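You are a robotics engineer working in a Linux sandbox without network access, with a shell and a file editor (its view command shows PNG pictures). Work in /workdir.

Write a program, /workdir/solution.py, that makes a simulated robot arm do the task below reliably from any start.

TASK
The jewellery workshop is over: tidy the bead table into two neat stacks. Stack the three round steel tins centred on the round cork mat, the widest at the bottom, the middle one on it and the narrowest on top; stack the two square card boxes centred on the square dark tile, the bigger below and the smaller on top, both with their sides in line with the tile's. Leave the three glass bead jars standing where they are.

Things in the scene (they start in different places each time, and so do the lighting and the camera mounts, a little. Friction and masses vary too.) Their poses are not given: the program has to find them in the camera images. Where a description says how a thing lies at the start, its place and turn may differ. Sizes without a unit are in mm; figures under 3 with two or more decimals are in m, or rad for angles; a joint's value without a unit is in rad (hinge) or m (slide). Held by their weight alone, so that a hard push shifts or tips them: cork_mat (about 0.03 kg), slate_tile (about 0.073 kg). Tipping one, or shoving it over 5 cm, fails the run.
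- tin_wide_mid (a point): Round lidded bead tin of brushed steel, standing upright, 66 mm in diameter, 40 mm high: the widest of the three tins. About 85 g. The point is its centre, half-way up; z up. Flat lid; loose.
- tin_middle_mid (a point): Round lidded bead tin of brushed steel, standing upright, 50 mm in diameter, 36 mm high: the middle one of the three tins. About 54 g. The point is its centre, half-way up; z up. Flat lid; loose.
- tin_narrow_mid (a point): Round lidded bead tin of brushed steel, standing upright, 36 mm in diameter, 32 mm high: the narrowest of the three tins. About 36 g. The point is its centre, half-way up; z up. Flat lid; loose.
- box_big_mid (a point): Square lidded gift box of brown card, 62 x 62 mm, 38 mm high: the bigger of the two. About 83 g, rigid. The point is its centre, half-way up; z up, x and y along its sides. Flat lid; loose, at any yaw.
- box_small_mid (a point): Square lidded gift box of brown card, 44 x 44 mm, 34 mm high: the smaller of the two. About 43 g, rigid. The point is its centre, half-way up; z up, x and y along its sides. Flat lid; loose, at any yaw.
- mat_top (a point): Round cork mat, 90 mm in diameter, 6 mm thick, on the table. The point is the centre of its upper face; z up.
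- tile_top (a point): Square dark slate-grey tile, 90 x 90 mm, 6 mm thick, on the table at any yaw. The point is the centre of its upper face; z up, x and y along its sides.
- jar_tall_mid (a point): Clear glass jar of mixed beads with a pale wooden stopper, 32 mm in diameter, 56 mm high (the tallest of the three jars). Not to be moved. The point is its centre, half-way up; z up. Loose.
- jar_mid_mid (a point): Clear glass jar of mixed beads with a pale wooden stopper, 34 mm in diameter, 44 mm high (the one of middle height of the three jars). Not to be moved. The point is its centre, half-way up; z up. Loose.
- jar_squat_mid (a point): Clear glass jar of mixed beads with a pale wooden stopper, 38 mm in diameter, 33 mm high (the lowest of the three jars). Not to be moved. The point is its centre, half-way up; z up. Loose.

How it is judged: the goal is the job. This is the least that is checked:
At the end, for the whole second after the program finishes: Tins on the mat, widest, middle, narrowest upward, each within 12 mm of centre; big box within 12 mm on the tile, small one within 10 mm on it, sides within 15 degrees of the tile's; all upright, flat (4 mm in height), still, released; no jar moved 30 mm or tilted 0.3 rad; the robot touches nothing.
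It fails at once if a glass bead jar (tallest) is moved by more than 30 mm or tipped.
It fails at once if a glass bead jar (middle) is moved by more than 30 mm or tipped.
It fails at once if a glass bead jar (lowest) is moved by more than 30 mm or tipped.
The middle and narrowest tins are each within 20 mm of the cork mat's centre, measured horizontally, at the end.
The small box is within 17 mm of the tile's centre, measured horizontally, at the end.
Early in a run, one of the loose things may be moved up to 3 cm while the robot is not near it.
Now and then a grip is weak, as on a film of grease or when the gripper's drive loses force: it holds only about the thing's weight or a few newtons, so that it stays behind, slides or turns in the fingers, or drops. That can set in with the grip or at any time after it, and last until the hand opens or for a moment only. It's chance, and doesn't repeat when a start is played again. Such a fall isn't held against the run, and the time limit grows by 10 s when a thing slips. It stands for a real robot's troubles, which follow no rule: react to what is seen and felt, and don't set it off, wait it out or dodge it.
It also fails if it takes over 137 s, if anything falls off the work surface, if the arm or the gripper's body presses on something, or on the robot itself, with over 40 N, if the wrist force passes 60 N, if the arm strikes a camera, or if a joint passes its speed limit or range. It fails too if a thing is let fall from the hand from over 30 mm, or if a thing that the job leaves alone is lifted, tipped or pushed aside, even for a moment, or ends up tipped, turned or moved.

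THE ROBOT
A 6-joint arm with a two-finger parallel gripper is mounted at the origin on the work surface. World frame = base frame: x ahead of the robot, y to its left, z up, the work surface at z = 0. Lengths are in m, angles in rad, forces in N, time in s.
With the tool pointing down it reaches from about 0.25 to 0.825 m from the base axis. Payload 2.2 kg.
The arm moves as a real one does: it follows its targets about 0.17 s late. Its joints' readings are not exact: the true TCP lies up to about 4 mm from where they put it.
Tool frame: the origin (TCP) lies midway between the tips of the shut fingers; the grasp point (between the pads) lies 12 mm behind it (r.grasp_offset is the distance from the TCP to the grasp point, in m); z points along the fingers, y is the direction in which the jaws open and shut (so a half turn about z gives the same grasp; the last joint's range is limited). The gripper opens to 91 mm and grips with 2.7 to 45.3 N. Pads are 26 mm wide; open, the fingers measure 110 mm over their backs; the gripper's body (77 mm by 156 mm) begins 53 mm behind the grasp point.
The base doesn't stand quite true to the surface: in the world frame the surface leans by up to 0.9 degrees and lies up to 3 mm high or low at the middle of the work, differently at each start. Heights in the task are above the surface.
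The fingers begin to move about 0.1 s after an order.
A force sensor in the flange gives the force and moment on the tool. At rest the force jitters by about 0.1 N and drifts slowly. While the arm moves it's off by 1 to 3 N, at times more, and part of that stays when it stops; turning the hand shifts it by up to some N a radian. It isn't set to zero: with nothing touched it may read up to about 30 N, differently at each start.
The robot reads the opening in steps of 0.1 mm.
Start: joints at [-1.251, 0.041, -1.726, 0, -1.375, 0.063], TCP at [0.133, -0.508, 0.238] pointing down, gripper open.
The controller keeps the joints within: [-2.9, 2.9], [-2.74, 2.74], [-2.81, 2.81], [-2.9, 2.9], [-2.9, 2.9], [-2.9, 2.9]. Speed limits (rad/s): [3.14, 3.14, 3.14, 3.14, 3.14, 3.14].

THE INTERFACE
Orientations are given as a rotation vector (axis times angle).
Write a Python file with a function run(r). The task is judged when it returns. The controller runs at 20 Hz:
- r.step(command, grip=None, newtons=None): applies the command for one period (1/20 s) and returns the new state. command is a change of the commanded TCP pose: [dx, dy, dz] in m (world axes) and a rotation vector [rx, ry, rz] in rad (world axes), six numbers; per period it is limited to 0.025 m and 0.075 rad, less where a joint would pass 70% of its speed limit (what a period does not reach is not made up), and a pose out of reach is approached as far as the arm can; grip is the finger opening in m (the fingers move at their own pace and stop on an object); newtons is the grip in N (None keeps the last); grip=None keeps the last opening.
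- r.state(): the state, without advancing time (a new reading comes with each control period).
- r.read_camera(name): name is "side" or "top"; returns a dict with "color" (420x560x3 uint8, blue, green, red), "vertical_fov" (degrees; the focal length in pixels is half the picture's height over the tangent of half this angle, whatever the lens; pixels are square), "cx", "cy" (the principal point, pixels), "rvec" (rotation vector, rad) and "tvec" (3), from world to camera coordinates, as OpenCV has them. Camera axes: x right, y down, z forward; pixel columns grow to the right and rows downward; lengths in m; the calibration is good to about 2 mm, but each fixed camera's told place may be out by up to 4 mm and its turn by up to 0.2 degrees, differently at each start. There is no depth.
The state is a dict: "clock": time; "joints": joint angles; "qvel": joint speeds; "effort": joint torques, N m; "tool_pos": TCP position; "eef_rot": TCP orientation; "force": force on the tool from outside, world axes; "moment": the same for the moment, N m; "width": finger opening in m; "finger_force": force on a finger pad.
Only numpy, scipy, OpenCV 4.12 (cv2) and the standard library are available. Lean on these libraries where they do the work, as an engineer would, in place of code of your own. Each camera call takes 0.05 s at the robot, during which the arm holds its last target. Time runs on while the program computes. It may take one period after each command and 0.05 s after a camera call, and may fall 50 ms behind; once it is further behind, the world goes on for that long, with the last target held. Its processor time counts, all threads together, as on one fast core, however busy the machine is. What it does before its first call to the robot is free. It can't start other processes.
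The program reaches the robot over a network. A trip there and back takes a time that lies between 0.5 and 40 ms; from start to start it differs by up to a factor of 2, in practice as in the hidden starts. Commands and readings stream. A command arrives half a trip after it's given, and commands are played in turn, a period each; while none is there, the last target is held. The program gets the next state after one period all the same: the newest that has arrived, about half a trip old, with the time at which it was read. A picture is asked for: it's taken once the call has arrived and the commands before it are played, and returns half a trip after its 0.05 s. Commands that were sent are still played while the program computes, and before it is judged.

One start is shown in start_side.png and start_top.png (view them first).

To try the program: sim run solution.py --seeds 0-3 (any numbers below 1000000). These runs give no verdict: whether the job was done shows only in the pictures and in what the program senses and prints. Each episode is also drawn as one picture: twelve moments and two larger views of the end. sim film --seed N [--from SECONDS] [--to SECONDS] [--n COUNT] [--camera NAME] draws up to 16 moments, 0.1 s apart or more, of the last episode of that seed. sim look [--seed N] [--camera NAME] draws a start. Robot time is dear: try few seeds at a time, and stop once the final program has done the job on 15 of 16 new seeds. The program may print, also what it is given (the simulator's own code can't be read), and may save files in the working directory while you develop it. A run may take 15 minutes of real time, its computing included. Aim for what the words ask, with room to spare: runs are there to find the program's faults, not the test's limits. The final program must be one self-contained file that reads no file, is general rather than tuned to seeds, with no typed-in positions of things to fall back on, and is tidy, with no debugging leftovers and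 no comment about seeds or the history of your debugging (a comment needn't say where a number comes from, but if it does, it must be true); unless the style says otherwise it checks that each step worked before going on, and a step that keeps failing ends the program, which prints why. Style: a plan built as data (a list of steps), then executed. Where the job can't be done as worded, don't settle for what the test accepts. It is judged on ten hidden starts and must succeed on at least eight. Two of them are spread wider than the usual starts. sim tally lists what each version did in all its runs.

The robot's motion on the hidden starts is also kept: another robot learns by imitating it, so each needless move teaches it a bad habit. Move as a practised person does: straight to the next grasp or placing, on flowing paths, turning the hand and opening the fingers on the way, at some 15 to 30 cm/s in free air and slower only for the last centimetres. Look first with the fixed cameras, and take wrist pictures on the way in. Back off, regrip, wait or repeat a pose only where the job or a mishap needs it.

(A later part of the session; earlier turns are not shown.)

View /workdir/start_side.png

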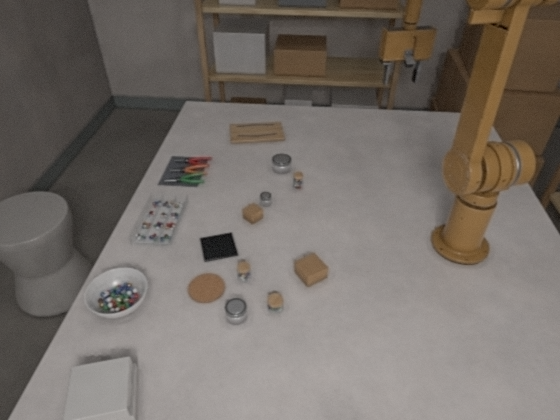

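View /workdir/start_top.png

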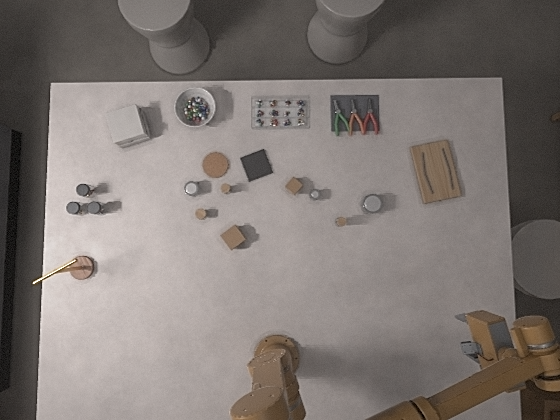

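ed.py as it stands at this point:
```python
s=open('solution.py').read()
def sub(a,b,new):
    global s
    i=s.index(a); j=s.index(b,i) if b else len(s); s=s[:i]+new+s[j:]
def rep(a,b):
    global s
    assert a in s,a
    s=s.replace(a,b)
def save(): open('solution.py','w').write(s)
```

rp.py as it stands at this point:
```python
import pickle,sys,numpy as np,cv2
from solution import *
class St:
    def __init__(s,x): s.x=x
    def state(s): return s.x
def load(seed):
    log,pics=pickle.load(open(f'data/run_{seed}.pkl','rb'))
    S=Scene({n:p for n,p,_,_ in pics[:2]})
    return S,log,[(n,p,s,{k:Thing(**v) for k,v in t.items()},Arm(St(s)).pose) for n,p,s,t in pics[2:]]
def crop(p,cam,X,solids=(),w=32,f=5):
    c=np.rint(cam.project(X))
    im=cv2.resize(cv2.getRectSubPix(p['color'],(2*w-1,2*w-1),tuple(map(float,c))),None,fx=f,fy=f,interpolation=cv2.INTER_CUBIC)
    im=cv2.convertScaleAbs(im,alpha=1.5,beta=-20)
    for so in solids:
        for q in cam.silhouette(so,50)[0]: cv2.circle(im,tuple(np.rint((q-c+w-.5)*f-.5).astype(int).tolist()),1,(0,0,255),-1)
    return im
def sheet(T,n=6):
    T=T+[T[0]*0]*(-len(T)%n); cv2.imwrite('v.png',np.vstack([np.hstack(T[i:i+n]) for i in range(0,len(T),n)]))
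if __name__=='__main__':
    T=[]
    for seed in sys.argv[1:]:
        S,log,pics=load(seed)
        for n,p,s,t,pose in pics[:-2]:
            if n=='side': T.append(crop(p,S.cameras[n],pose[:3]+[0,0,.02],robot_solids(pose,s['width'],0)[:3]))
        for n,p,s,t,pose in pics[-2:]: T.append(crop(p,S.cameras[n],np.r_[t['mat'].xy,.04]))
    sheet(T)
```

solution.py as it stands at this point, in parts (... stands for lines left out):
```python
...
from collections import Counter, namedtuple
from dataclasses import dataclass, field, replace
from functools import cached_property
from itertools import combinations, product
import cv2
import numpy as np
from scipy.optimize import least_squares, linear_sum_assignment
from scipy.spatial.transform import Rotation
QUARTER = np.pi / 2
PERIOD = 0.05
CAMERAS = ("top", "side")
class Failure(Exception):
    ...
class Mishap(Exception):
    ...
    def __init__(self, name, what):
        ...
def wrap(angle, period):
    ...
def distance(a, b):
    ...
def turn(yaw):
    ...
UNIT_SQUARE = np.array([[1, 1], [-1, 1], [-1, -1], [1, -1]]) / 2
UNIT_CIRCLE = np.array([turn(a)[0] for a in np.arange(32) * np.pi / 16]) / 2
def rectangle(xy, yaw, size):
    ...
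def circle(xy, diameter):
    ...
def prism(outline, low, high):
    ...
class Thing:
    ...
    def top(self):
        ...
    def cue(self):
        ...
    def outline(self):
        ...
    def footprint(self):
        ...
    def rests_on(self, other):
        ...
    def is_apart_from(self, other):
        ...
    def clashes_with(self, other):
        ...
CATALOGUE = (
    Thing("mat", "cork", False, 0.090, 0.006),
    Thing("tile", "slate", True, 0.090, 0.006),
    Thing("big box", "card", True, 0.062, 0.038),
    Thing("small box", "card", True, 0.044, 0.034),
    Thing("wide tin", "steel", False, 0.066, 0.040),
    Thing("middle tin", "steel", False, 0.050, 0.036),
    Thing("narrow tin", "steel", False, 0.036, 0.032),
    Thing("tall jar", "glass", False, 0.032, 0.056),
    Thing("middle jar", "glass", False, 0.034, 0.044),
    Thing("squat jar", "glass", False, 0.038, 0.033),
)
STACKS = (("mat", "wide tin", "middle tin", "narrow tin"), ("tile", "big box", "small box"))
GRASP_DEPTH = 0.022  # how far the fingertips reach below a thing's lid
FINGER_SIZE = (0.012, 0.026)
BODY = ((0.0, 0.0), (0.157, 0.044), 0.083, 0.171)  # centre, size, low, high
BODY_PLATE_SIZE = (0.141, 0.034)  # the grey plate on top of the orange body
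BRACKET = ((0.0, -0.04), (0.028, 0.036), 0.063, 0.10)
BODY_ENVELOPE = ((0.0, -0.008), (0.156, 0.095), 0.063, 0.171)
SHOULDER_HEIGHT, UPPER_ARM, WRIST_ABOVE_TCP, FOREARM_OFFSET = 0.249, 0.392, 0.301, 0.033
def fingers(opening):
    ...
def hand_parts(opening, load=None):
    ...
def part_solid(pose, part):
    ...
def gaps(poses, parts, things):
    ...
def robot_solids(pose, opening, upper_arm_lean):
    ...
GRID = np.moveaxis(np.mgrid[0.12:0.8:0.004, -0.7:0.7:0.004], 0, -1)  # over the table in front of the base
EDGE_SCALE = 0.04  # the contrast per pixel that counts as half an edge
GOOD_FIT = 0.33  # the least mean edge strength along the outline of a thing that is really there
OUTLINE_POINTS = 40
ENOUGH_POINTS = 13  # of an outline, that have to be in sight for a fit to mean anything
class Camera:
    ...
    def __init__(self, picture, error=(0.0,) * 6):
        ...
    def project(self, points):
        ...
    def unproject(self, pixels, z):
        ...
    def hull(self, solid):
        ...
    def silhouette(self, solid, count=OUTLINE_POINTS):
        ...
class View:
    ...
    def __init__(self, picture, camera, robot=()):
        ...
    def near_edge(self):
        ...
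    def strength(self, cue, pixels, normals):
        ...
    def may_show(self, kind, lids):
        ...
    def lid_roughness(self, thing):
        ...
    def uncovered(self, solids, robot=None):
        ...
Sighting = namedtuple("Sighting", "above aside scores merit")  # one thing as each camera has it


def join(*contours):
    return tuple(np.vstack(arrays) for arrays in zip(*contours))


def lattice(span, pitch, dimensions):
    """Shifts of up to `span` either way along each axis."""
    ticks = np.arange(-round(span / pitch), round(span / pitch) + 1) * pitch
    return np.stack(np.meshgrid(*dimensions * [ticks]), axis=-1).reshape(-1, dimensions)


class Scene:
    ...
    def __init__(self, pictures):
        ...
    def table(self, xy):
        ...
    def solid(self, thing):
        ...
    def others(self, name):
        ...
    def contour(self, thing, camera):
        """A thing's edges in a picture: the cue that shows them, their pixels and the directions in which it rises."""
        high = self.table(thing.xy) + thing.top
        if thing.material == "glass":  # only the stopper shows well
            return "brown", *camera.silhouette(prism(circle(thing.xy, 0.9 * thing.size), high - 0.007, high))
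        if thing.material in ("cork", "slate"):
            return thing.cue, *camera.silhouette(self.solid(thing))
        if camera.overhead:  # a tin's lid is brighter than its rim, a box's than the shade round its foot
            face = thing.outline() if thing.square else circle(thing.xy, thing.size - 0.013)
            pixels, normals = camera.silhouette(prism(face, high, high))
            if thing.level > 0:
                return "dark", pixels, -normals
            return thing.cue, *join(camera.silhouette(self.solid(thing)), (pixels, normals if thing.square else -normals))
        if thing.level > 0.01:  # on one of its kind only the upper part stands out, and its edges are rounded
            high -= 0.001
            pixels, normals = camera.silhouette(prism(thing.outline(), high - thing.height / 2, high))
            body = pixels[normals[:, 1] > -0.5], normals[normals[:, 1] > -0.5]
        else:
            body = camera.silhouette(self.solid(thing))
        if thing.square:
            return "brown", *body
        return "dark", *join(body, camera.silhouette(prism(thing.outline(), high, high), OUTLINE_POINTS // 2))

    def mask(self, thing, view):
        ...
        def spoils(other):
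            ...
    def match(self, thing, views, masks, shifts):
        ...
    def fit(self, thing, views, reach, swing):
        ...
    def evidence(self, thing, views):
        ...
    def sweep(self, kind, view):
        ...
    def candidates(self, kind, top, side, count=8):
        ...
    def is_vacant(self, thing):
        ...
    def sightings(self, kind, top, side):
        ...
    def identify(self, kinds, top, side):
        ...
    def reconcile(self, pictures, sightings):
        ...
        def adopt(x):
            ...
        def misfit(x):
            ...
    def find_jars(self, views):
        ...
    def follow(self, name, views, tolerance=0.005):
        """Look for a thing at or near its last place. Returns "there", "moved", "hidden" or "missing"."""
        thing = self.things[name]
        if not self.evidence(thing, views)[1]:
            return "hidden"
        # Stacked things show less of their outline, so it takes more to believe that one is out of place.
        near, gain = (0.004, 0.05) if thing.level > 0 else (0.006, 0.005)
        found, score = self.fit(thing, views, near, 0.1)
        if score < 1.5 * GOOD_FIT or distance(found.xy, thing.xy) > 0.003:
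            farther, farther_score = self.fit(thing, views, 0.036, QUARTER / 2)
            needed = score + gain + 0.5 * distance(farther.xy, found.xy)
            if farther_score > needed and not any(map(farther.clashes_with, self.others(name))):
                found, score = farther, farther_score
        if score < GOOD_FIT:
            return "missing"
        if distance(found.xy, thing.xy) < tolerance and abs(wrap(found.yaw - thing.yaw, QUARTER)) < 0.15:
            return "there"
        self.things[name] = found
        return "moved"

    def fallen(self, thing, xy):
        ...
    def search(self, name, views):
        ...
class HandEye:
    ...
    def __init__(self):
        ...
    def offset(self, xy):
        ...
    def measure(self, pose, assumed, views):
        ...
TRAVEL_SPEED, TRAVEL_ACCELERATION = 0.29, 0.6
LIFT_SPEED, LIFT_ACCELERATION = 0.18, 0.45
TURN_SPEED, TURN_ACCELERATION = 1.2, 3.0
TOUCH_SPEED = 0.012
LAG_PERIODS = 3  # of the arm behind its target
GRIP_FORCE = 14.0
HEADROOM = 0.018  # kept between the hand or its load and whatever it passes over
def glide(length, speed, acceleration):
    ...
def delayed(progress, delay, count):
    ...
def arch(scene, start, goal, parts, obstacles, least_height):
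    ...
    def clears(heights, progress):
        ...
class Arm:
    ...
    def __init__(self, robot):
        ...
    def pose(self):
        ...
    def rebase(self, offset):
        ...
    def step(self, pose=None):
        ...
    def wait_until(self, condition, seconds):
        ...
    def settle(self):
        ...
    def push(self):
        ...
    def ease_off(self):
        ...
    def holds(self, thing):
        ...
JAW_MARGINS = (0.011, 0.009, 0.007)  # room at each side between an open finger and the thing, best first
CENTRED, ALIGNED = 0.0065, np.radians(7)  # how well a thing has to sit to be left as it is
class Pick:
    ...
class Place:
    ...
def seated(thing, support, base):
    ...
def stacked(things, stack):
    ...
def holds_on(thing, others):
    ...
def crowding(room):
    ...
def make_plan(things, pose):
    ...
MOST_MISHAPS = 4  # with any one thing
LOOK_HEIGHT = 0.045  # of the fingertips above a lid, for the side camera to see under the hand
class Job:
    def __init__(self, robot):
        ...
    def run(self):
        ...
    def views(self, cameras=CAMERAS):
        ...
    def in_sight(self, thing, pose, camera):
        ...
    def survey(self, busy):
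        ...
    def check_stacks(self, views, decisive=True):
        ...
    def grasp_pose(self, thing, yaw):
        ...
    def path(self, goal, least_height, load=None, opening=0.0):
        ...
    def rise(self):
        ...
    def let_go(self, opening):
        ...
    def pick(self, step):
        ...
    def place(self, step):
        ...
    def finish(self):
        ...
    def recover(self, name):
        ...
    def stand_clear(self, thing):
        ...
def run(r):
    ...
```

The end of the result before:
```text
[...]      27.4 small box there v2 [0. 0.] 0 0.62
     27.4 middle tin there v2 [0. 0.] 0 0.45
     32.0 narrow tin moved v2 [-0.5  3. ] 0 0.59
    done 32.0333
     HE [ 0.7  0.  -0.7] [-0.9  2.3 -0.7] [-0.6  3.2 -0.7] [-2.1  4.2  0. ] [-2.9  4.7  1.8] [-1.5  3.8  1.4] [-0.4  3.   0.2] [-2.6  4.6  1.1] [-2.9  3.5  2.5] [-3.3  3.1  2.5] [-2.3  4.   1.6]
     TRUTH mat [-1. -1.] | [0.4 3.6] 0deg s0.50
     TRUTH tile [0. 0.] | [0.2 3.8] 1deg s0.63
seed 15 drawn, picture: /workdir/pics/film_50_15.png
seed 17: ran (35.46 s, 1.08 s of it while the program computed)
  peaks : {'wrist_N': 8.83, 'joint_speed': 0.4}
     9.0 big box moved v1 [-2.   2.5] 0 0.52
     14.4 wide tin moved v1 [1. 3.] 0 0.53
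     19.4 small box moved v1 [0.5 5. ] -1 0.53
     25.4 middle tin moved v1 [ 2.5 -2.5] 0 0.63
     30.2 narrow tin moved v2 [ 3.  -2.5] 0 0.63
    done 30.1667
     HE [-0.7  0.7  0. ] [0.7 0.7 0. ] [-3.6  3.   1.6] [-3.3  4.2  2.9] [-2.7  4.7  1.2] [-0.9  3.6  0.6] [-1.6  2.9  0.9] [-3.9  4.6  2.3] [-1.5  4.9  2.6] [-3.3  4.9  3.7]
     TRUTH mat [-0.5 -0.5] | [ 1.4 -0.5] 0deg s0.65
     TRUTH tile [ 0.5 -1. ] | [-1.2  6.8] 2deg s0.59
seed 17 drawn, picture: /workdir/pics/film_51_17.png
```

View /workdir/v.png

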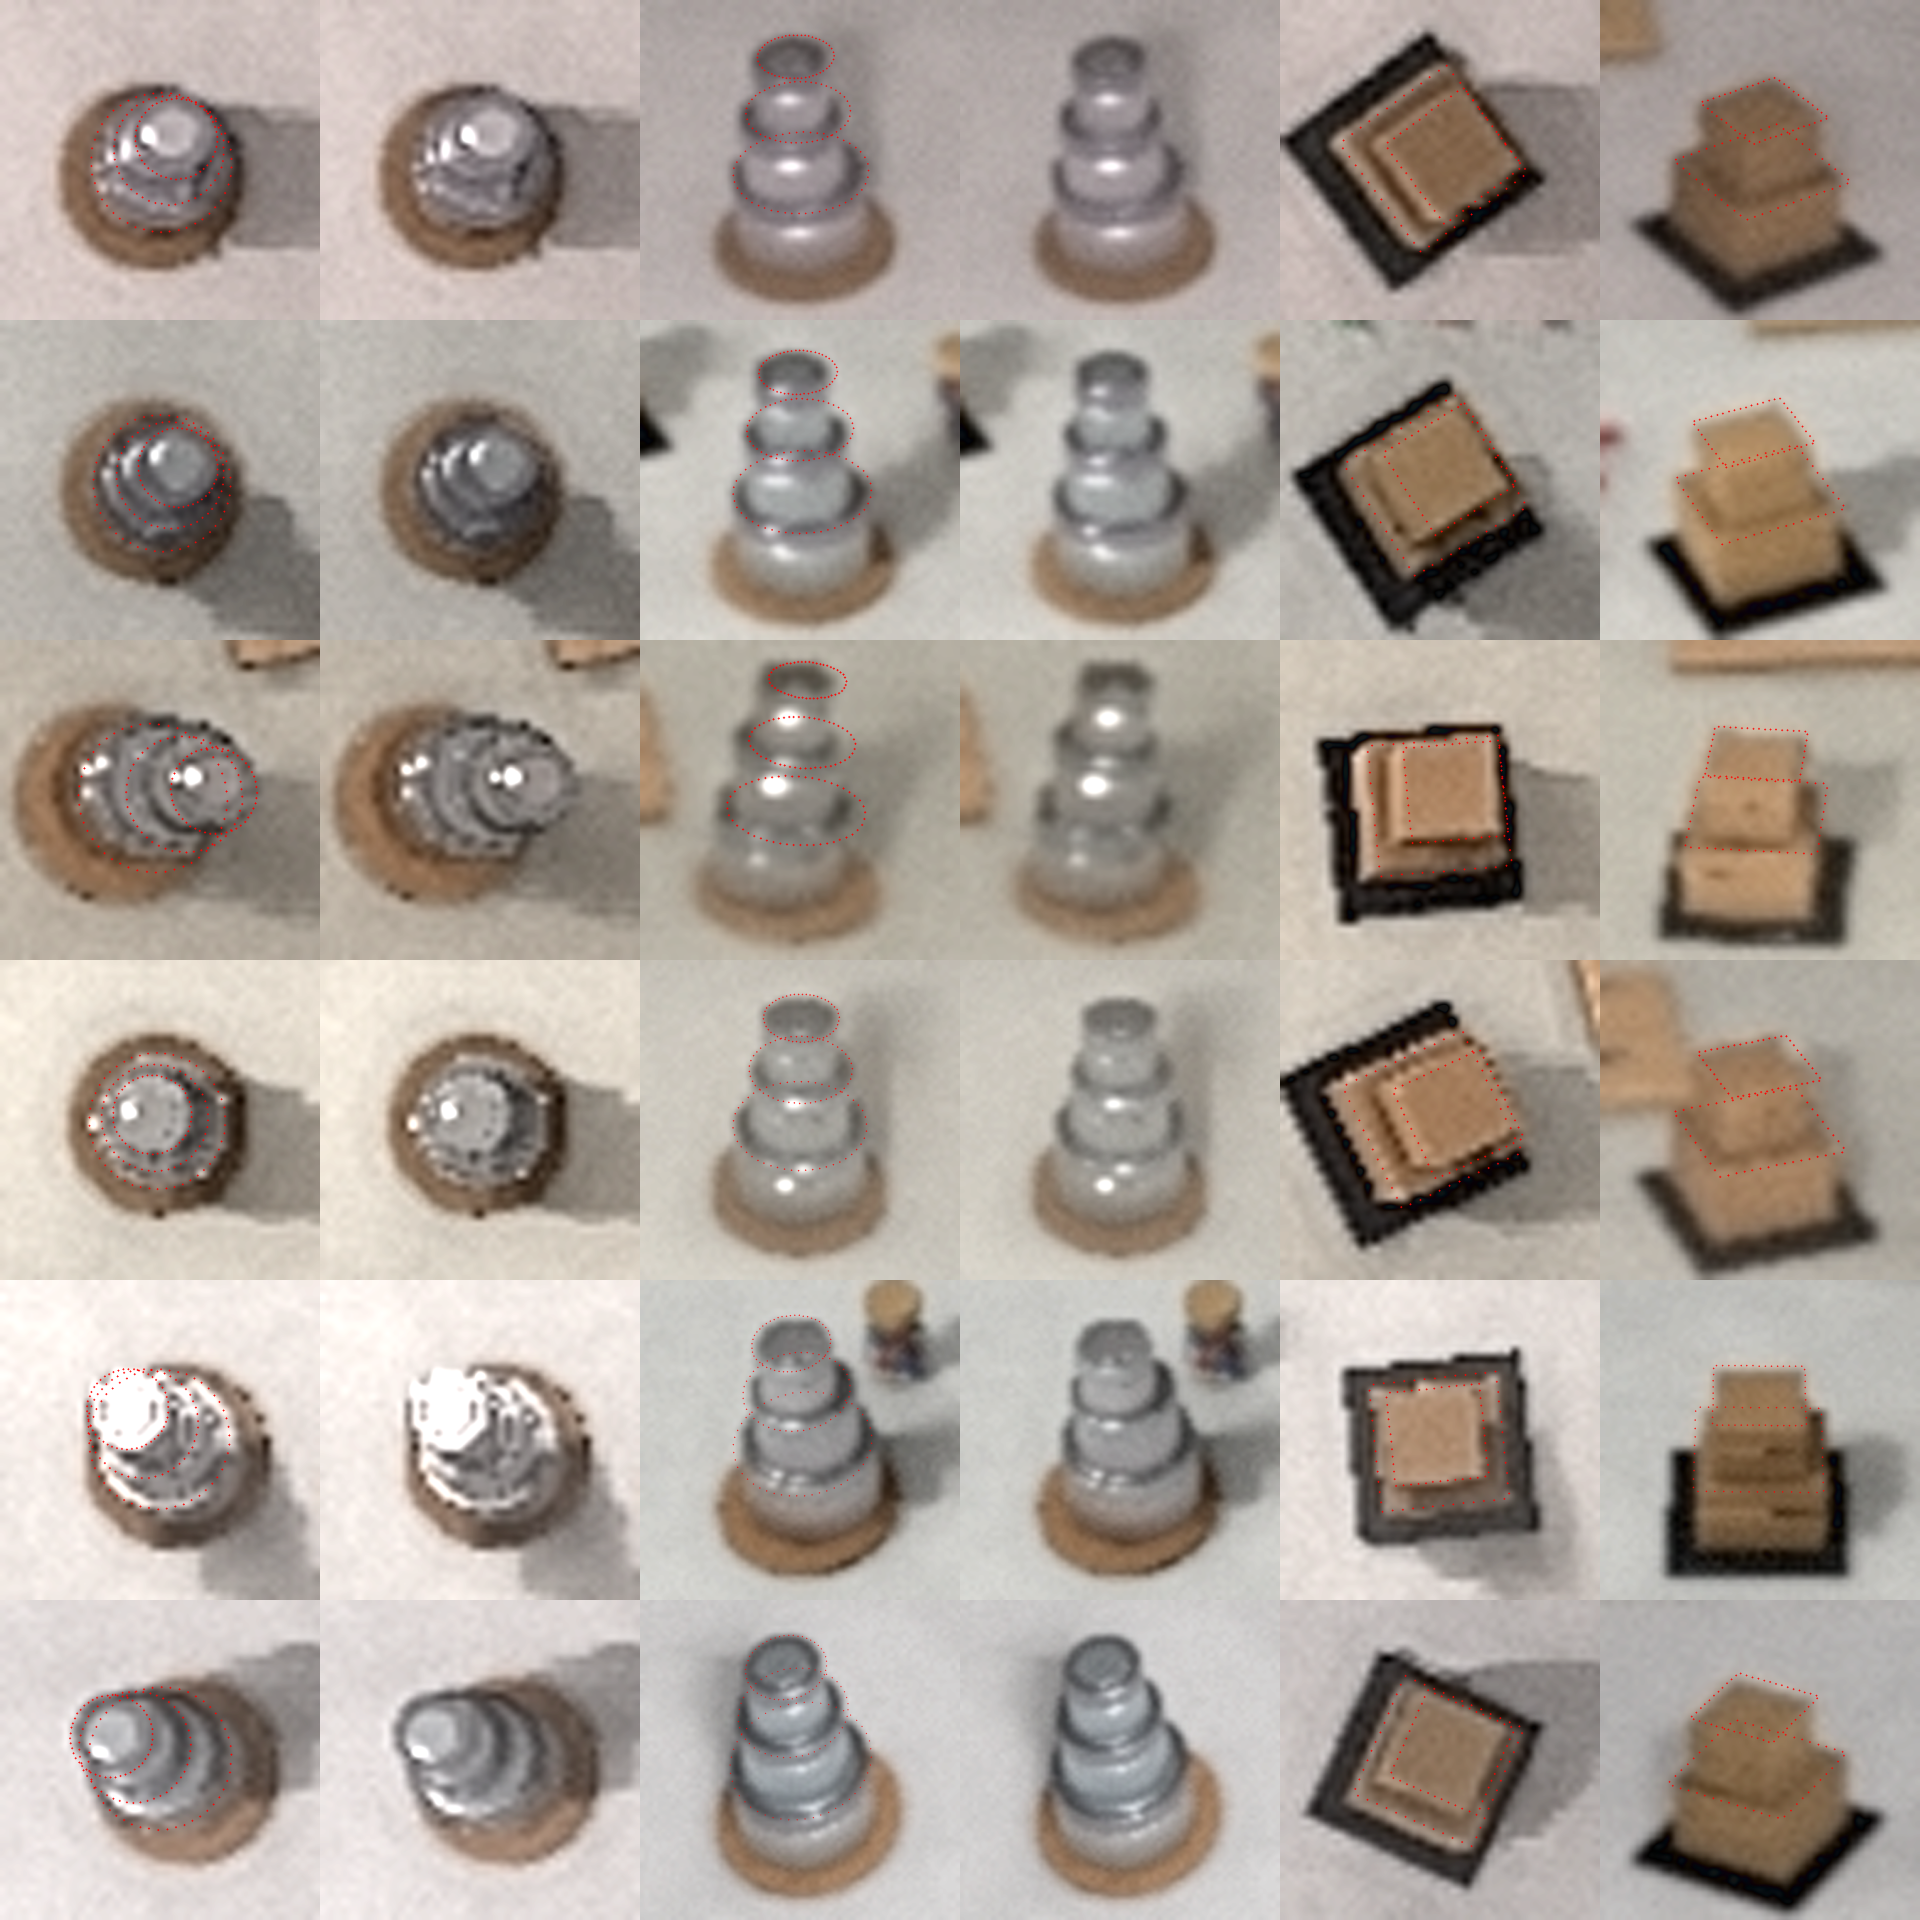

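```bash
cd /workdir; python3 - <<'E'
from ed import *
sub("        if camera.overhead:  # a tin's","        if thing.level > 0.01:",'''        if camera.overhead:
            body = camera.silhouette(self.solid(thing))
            face = thing.outline() if thing.square else circle(thing.xy, thing.size - 0.013)
            lid = camera.silhouette(prism(face, high, high))
            if not thing.square:  # a tin's lid is brighter than its rim, which tells it from a shadow
                return "dark", *(inverted(lid) if thing.level > 0 else join(body, inverted(lid)))
            if thing.level > 0:  # a stacked box is brighter than the tile, and than the shade round its foot
                return "dark", *inverted(join(body, lid))
            return "brown", *join(body, lid)
''')
rep("def lattice(","def inverted(contour):\n    return contour[0], -contour[1]\n\n\ndef lattice(")
rep("high -= 0.001\n","high -= 0.002 if thing.square else 0.0\n")
rep("near, gain = (0.004, 0.05) if thing.level > 0 else (0.006, 0.005)","near, far, gain = (0.004, 0.012, 0.05) if thing.level > 0 else (0.006, 0.036, 0.005)")
rep("self.fit(thing, views, 0.036, QUARTER / 2)","self.fit(thing, views, far, QUARTER / 2)")
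save()
E
cat > t5.py <<'E'
from rp import *
np.set_printoptions(precision=1,suppress=True,linewidth=190);A=[]
for seed in sys.argv[1:]:
    S,log,pics=load(seed); H=HandEye(); prev={}; cur={}
    for i,(n,p,s,t,pose) in enumerate(pics):
        if n!='top': continue
        V=[View(p_,S.cameras[n_],robot_solids(po+[*H.offset(po[:2])[:2],0,0],s_['width'],s_['joints'][1])) for n_,p_,s_,_,po in pics[i:i+2]]
        pred=H.offset(pose[:2]); k0=len(H.sightings)
        if pose[2]<.12: H.measure(pics[i+1][4],np.zeros(3),V)
        S.things=t
        for st in STACKS:
            c=sum(t[k].level>0 for k in st); nm=st[c]
            if not c: continue
            if distance(pose[:3],np.r_[t[nm].xy,t[nm].top-.022])<.02:
                if len(H.sightings)>k0: cur[nm]=dict(pose=pose,d=(H.sightings[-1][1]-pred)[:2],aim=t[nm],e=[])
            elif nm in cur and all(S.evidence(cur[nm]['aim'],[v])[1] for v in V): cur[nm]['e'].append(S.fit(cur[nm]['aim'],V,.006,.1)[0].xy-cur[nm]['aim'].xy)
    for nm,c in cur.items():
        if c['e']:
            e=np.median(c['e'],axis=0); rr=e-c['d']; print(seed,f'{nm:11}',c['pose'][:2]*1e3,round(c['pose'][3]*57.3),'dHE',c['d']*1e3,'err',e*1e3,'tool',rr@turn(c['pose'][3])*1e3); A.append([*e,*rr,*(rr@turn(c['pose'][3])),'box' in nm])
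A=np.array(A)
for b in (0,1): print(A[A[:,6]==b].mean(0)*1e3,A[A[:,6]==b].std(0)*1e3)
E
python3 t5.py 0 1 2 3 4 5 9 11 15 17
cat > pl.py <<'E'
from rp import *
im=np.full((300*len(sys.argv[1:]),1900,3),255,np.uint8)
for r,seed in enumerate(sys.argv[1:]):
    log=pickle.load(open(f'data/run_{seed}.pkl','rb'))[0]
    t=np.array([l[2]['clock'] for l in log]);p=np.array([l[2]['tool_pos'] for l in log]);v=np.r_[0,distance(p[1:],p[:-1])/np.maximum(np.diff(t),.01)]
    for y,c in ((v,(0,0,255)),(p[:,2],(255,0,0)),(np.array([l[2]['width'] for l in log]),(0,150,0)),((np.array([l[3][3] for l in log])+5)/20,(150,150,150))):
        cv2.polylines(im,[np.c_[t*55,r*300+290-y*850].astype(np.int32)],False,c,1,cv2.LINE_AA)
cv2.imwrite('v.png',im)
E
python3 pl.py 4 15 17
```

View /workdir/v.png

```text
0 big box     [659.3 -19.3] -232 dHE [-0.7  1.4] err [-2.5  1.5] tool [1.2 1.4]
0 wide tin    [429.2  35.1] -200 dHE [0.  1.4] err [-1.5 -1. ] tool [0.6 2.8]
0 middle tin  [430.1  35.4] -190 dHE [ 0. -0.] err [0.  0.5] tool [ 0.1 -0.5]
0 small box   [660.5 -20.9] -142 dHE [0.  1.4] err [2.  2.5] tool [-2.3  0.4]
0 narrow tin  [430.   34.4] -161 dHE [-0.7 -0. ] err [ 0.5 -0.5] tool [-1.   0.9]
1 wide tin    [654.5 -64.4] -162 dHE [-0.7  1.4] err [0.2 1.5] tool [-0.9  0.2]
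1 big box     [ 458.7 -127.4] -197 dHE [ 0.7 -1.4] err [1.  1.5] tool [ 0.6 -2.9]
1 middle tin  [655.7 -70. ] -201 dHE [0.  1.4] err [-0.5  0.5] tool [0.2 1. ]
1 narrow tin  [655.9 -70.6] -191 dHE [1.4 0.7] err [-3.5  3. ] tool [ 5.2 -1.3]
1 small box   [ 460.  -126.7] -107 dHE [ 0. -0.] err [ 3.5 -0.5] tool [-0.6  3.5]
2 big box     [423.6 238. ] -165 dHE [-0.7 -0. ] err [ 0.  -0.5] tool [-0.5  0.7]
2 wide tin    [ 403.  -205.9] -174 dHE [ 1.4 -1.4] err [4.  1.5] tool [-2.9 -2.6]
2 middle tin  [ 401.9 -206. ] -174 dHE [ 0.7 -0.7] err [ 1.5 -4.5] tool [-0.4  3.9]
2 narrow tin  [ 401.7 -206.1] -174 dHE [-0.  -0.7] err [1.5 0.5] tool [-1.6 -1. ]
2 small box   [424.3 237.5] -165 dHE [-0.7  0. ] err [2. 1.] tool [-2.9 -0.3]
3 wide tin    [468.8 399.3] -164 dHE [0.7 3. ] err [ 0.5 -0.5] tool [1.2 3.3]
3 middle tin  [467.4 396.8] -164 dHE [ 0.  -0.7] err [-1.   0.5] tool [ 0.6 -1.4]
3 big box     [ 495.3 -229.1] -159 dHE [-0.7  0. ] err [0.  1.5] tool [-1.2 -1.2]
3 small box   [ 495.5 -229.2] -159 dHE [-0.7 -0.7] err [1. 2.] tool [-2.5 -1.9]
3 narrow tin  [467.9 397. ] -164 dHE [-0.7 -0. ] err [0.  1.5] tool [-1.1 -1.2]
4 wide tin    [ 589.7 -129.9] -171 dHE [0.7 0. ] err [1. 1.] tool [-0.5 -0.9]
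4 big box     [ 452.1 -333.8] -143 dHE [-0. -0.] err [1.  1.5] tool [-1.7 -0.6]
4 middle tin  [ 592.6 -129. ] -160 dHE [-0.7  0.7] err [2.  1.5] tool [-2.8  0.2]
4 narrow tin  [ 591.8 -130.8] -198 dHE [ 0.7 -3.7] err [2.  1.5] tool [ 0.4 -5.3]
4 small box   [ 451.7 -332.2] -233 dHE [ 0.7 -0.7] err [0.5 1. ] tool [ 1.5 -0.9]
5 big box     [ 658.5 -249.5] -149 dHE [-0.7  2.3] err [1. 0.] tool [-0.3  2.8]
5 wide tin    [ 521.3 -141.8] -153 dHE [-0.7  0.7] err [1.  2.5] tool [-2.3 -0.8]
5 middle tin  [ 522.4 -140.6] -153 dHE [-0.7  0.7] err [2.  1.5] tool [-2.8  0.5]
5 small box   [ 658.8 -249.9] -149 dHE [0.7 1.4] err [1. 6.] tool [-2.6 -3.8]
5 narrow tin  [ 522.7 -141.4] -153 dHE [-0.7  0.7] err [2.5 0. ] tool [-2.5  2.1]
9 wide tin    [ 452.7 -447.6] -173 dHE [2.3 0.7] err [5.5 0. ] tool [-3.1  1.1]
9 middle tin  [ 454.  -451.1] -173 dHE [1.4 0.7] err [ 6.  -0.5] tool [-4.4  1.8]
9 big box     [ 628.5 -270.3] -177 dHE [ 1.4 -0.7] err [0.5 4. ] tool [ 0.6 -4.7]
9 small box   [ 629.4 -267.7] -87 dHE [3.  0.7] err [3.5 1. ] tool [-0.3  0.5]
9 narrow tin  [ 453. -451.] -29 dHE [ 2.3 -0. ] err [1.3 0. ] tool [-0.9 -0.5]
11 big box     [ 474.5 -414. ] -156 dHE [0. 0.] err [1.8 0.5] tool [-1.8  0.3]
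11 wide tin    [446.6  25.2] -163 dHE [-0.7  0. ] err [-5.5  0.5] tool [ 4.4 -1.9]
11 middle tin  [446.6  25.4] -163 dHE [-0. -0.] err [3.5 1. ] tool [-3.6  0.1]
11 narrow tin  [447.8  26.2] -163 dHE [-0. -0.] err [ 1.5 -3.5] tool [-0.4  3.8]
11 small box   [ 476.3 -415.2] -246 dHE [ 1.4 -2.1] err [ 4.  -1.5] tool [-0.5 -2.6]
15 big box     [505.3   8.3] -173 dHE [-1.6  1.6] err [-1.5 -1. ] tool [0.2 2.6]
15 wide tin    [621.2 224.6] -175 dHE [-1.4  2.3] err [1. 0.] tool [-2.2  2.5]
15 small box   [507.1   6.3] -173 dHE [-0.7  1.4] err [2.  4.5] tool [-3.1 -2.8]
15 middle tin  [622.  221.2] -194 dHE [-0.7  0.7] err [-5.5  0.5] tool [4.6 1.4]
15 narrow tin  [622.7 221.3] -175 dHE [ 0. -0.] err [0.5 4.5] tool [-0.9 -4.4]
17 big box     [ 569.6 -227.6] -203 dHE [1.4 0. ] err [-3.  1.] tool [4.4 0.8]
17 wide tin    [589.2 347.1] -183 dHE [-0.   0.7] err [-0.5  2.5] tool [ 0.6 -1.8]
17 small box   [ 570.7 -228.2] -113 dHE [-0.7  2.3] err [1.5 3. ] tool [-1.5  1.7]
17 middle tin  [590.4 344. ] -155 dHE [-0.7  0.7] err [ 1.5 -1.5] tool [-1.1  2.9]
17 narrow tin  [590.7 342.5] -117 dHE [0.  1.6] err [ 0.  -0.5] tool [1.9 0.9]
[ 0.7  0.5  0.6  0.1 -0.5  0.2  0. ] [2.5 1.7 2.3 2.2 2.3 2.2 0. ]
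[   1.     1.5    0.9    1.1   -0.7   -0.3 1000. ] [1.8 1.8 1.8 1.9 1.8 2.2 0. ]
```

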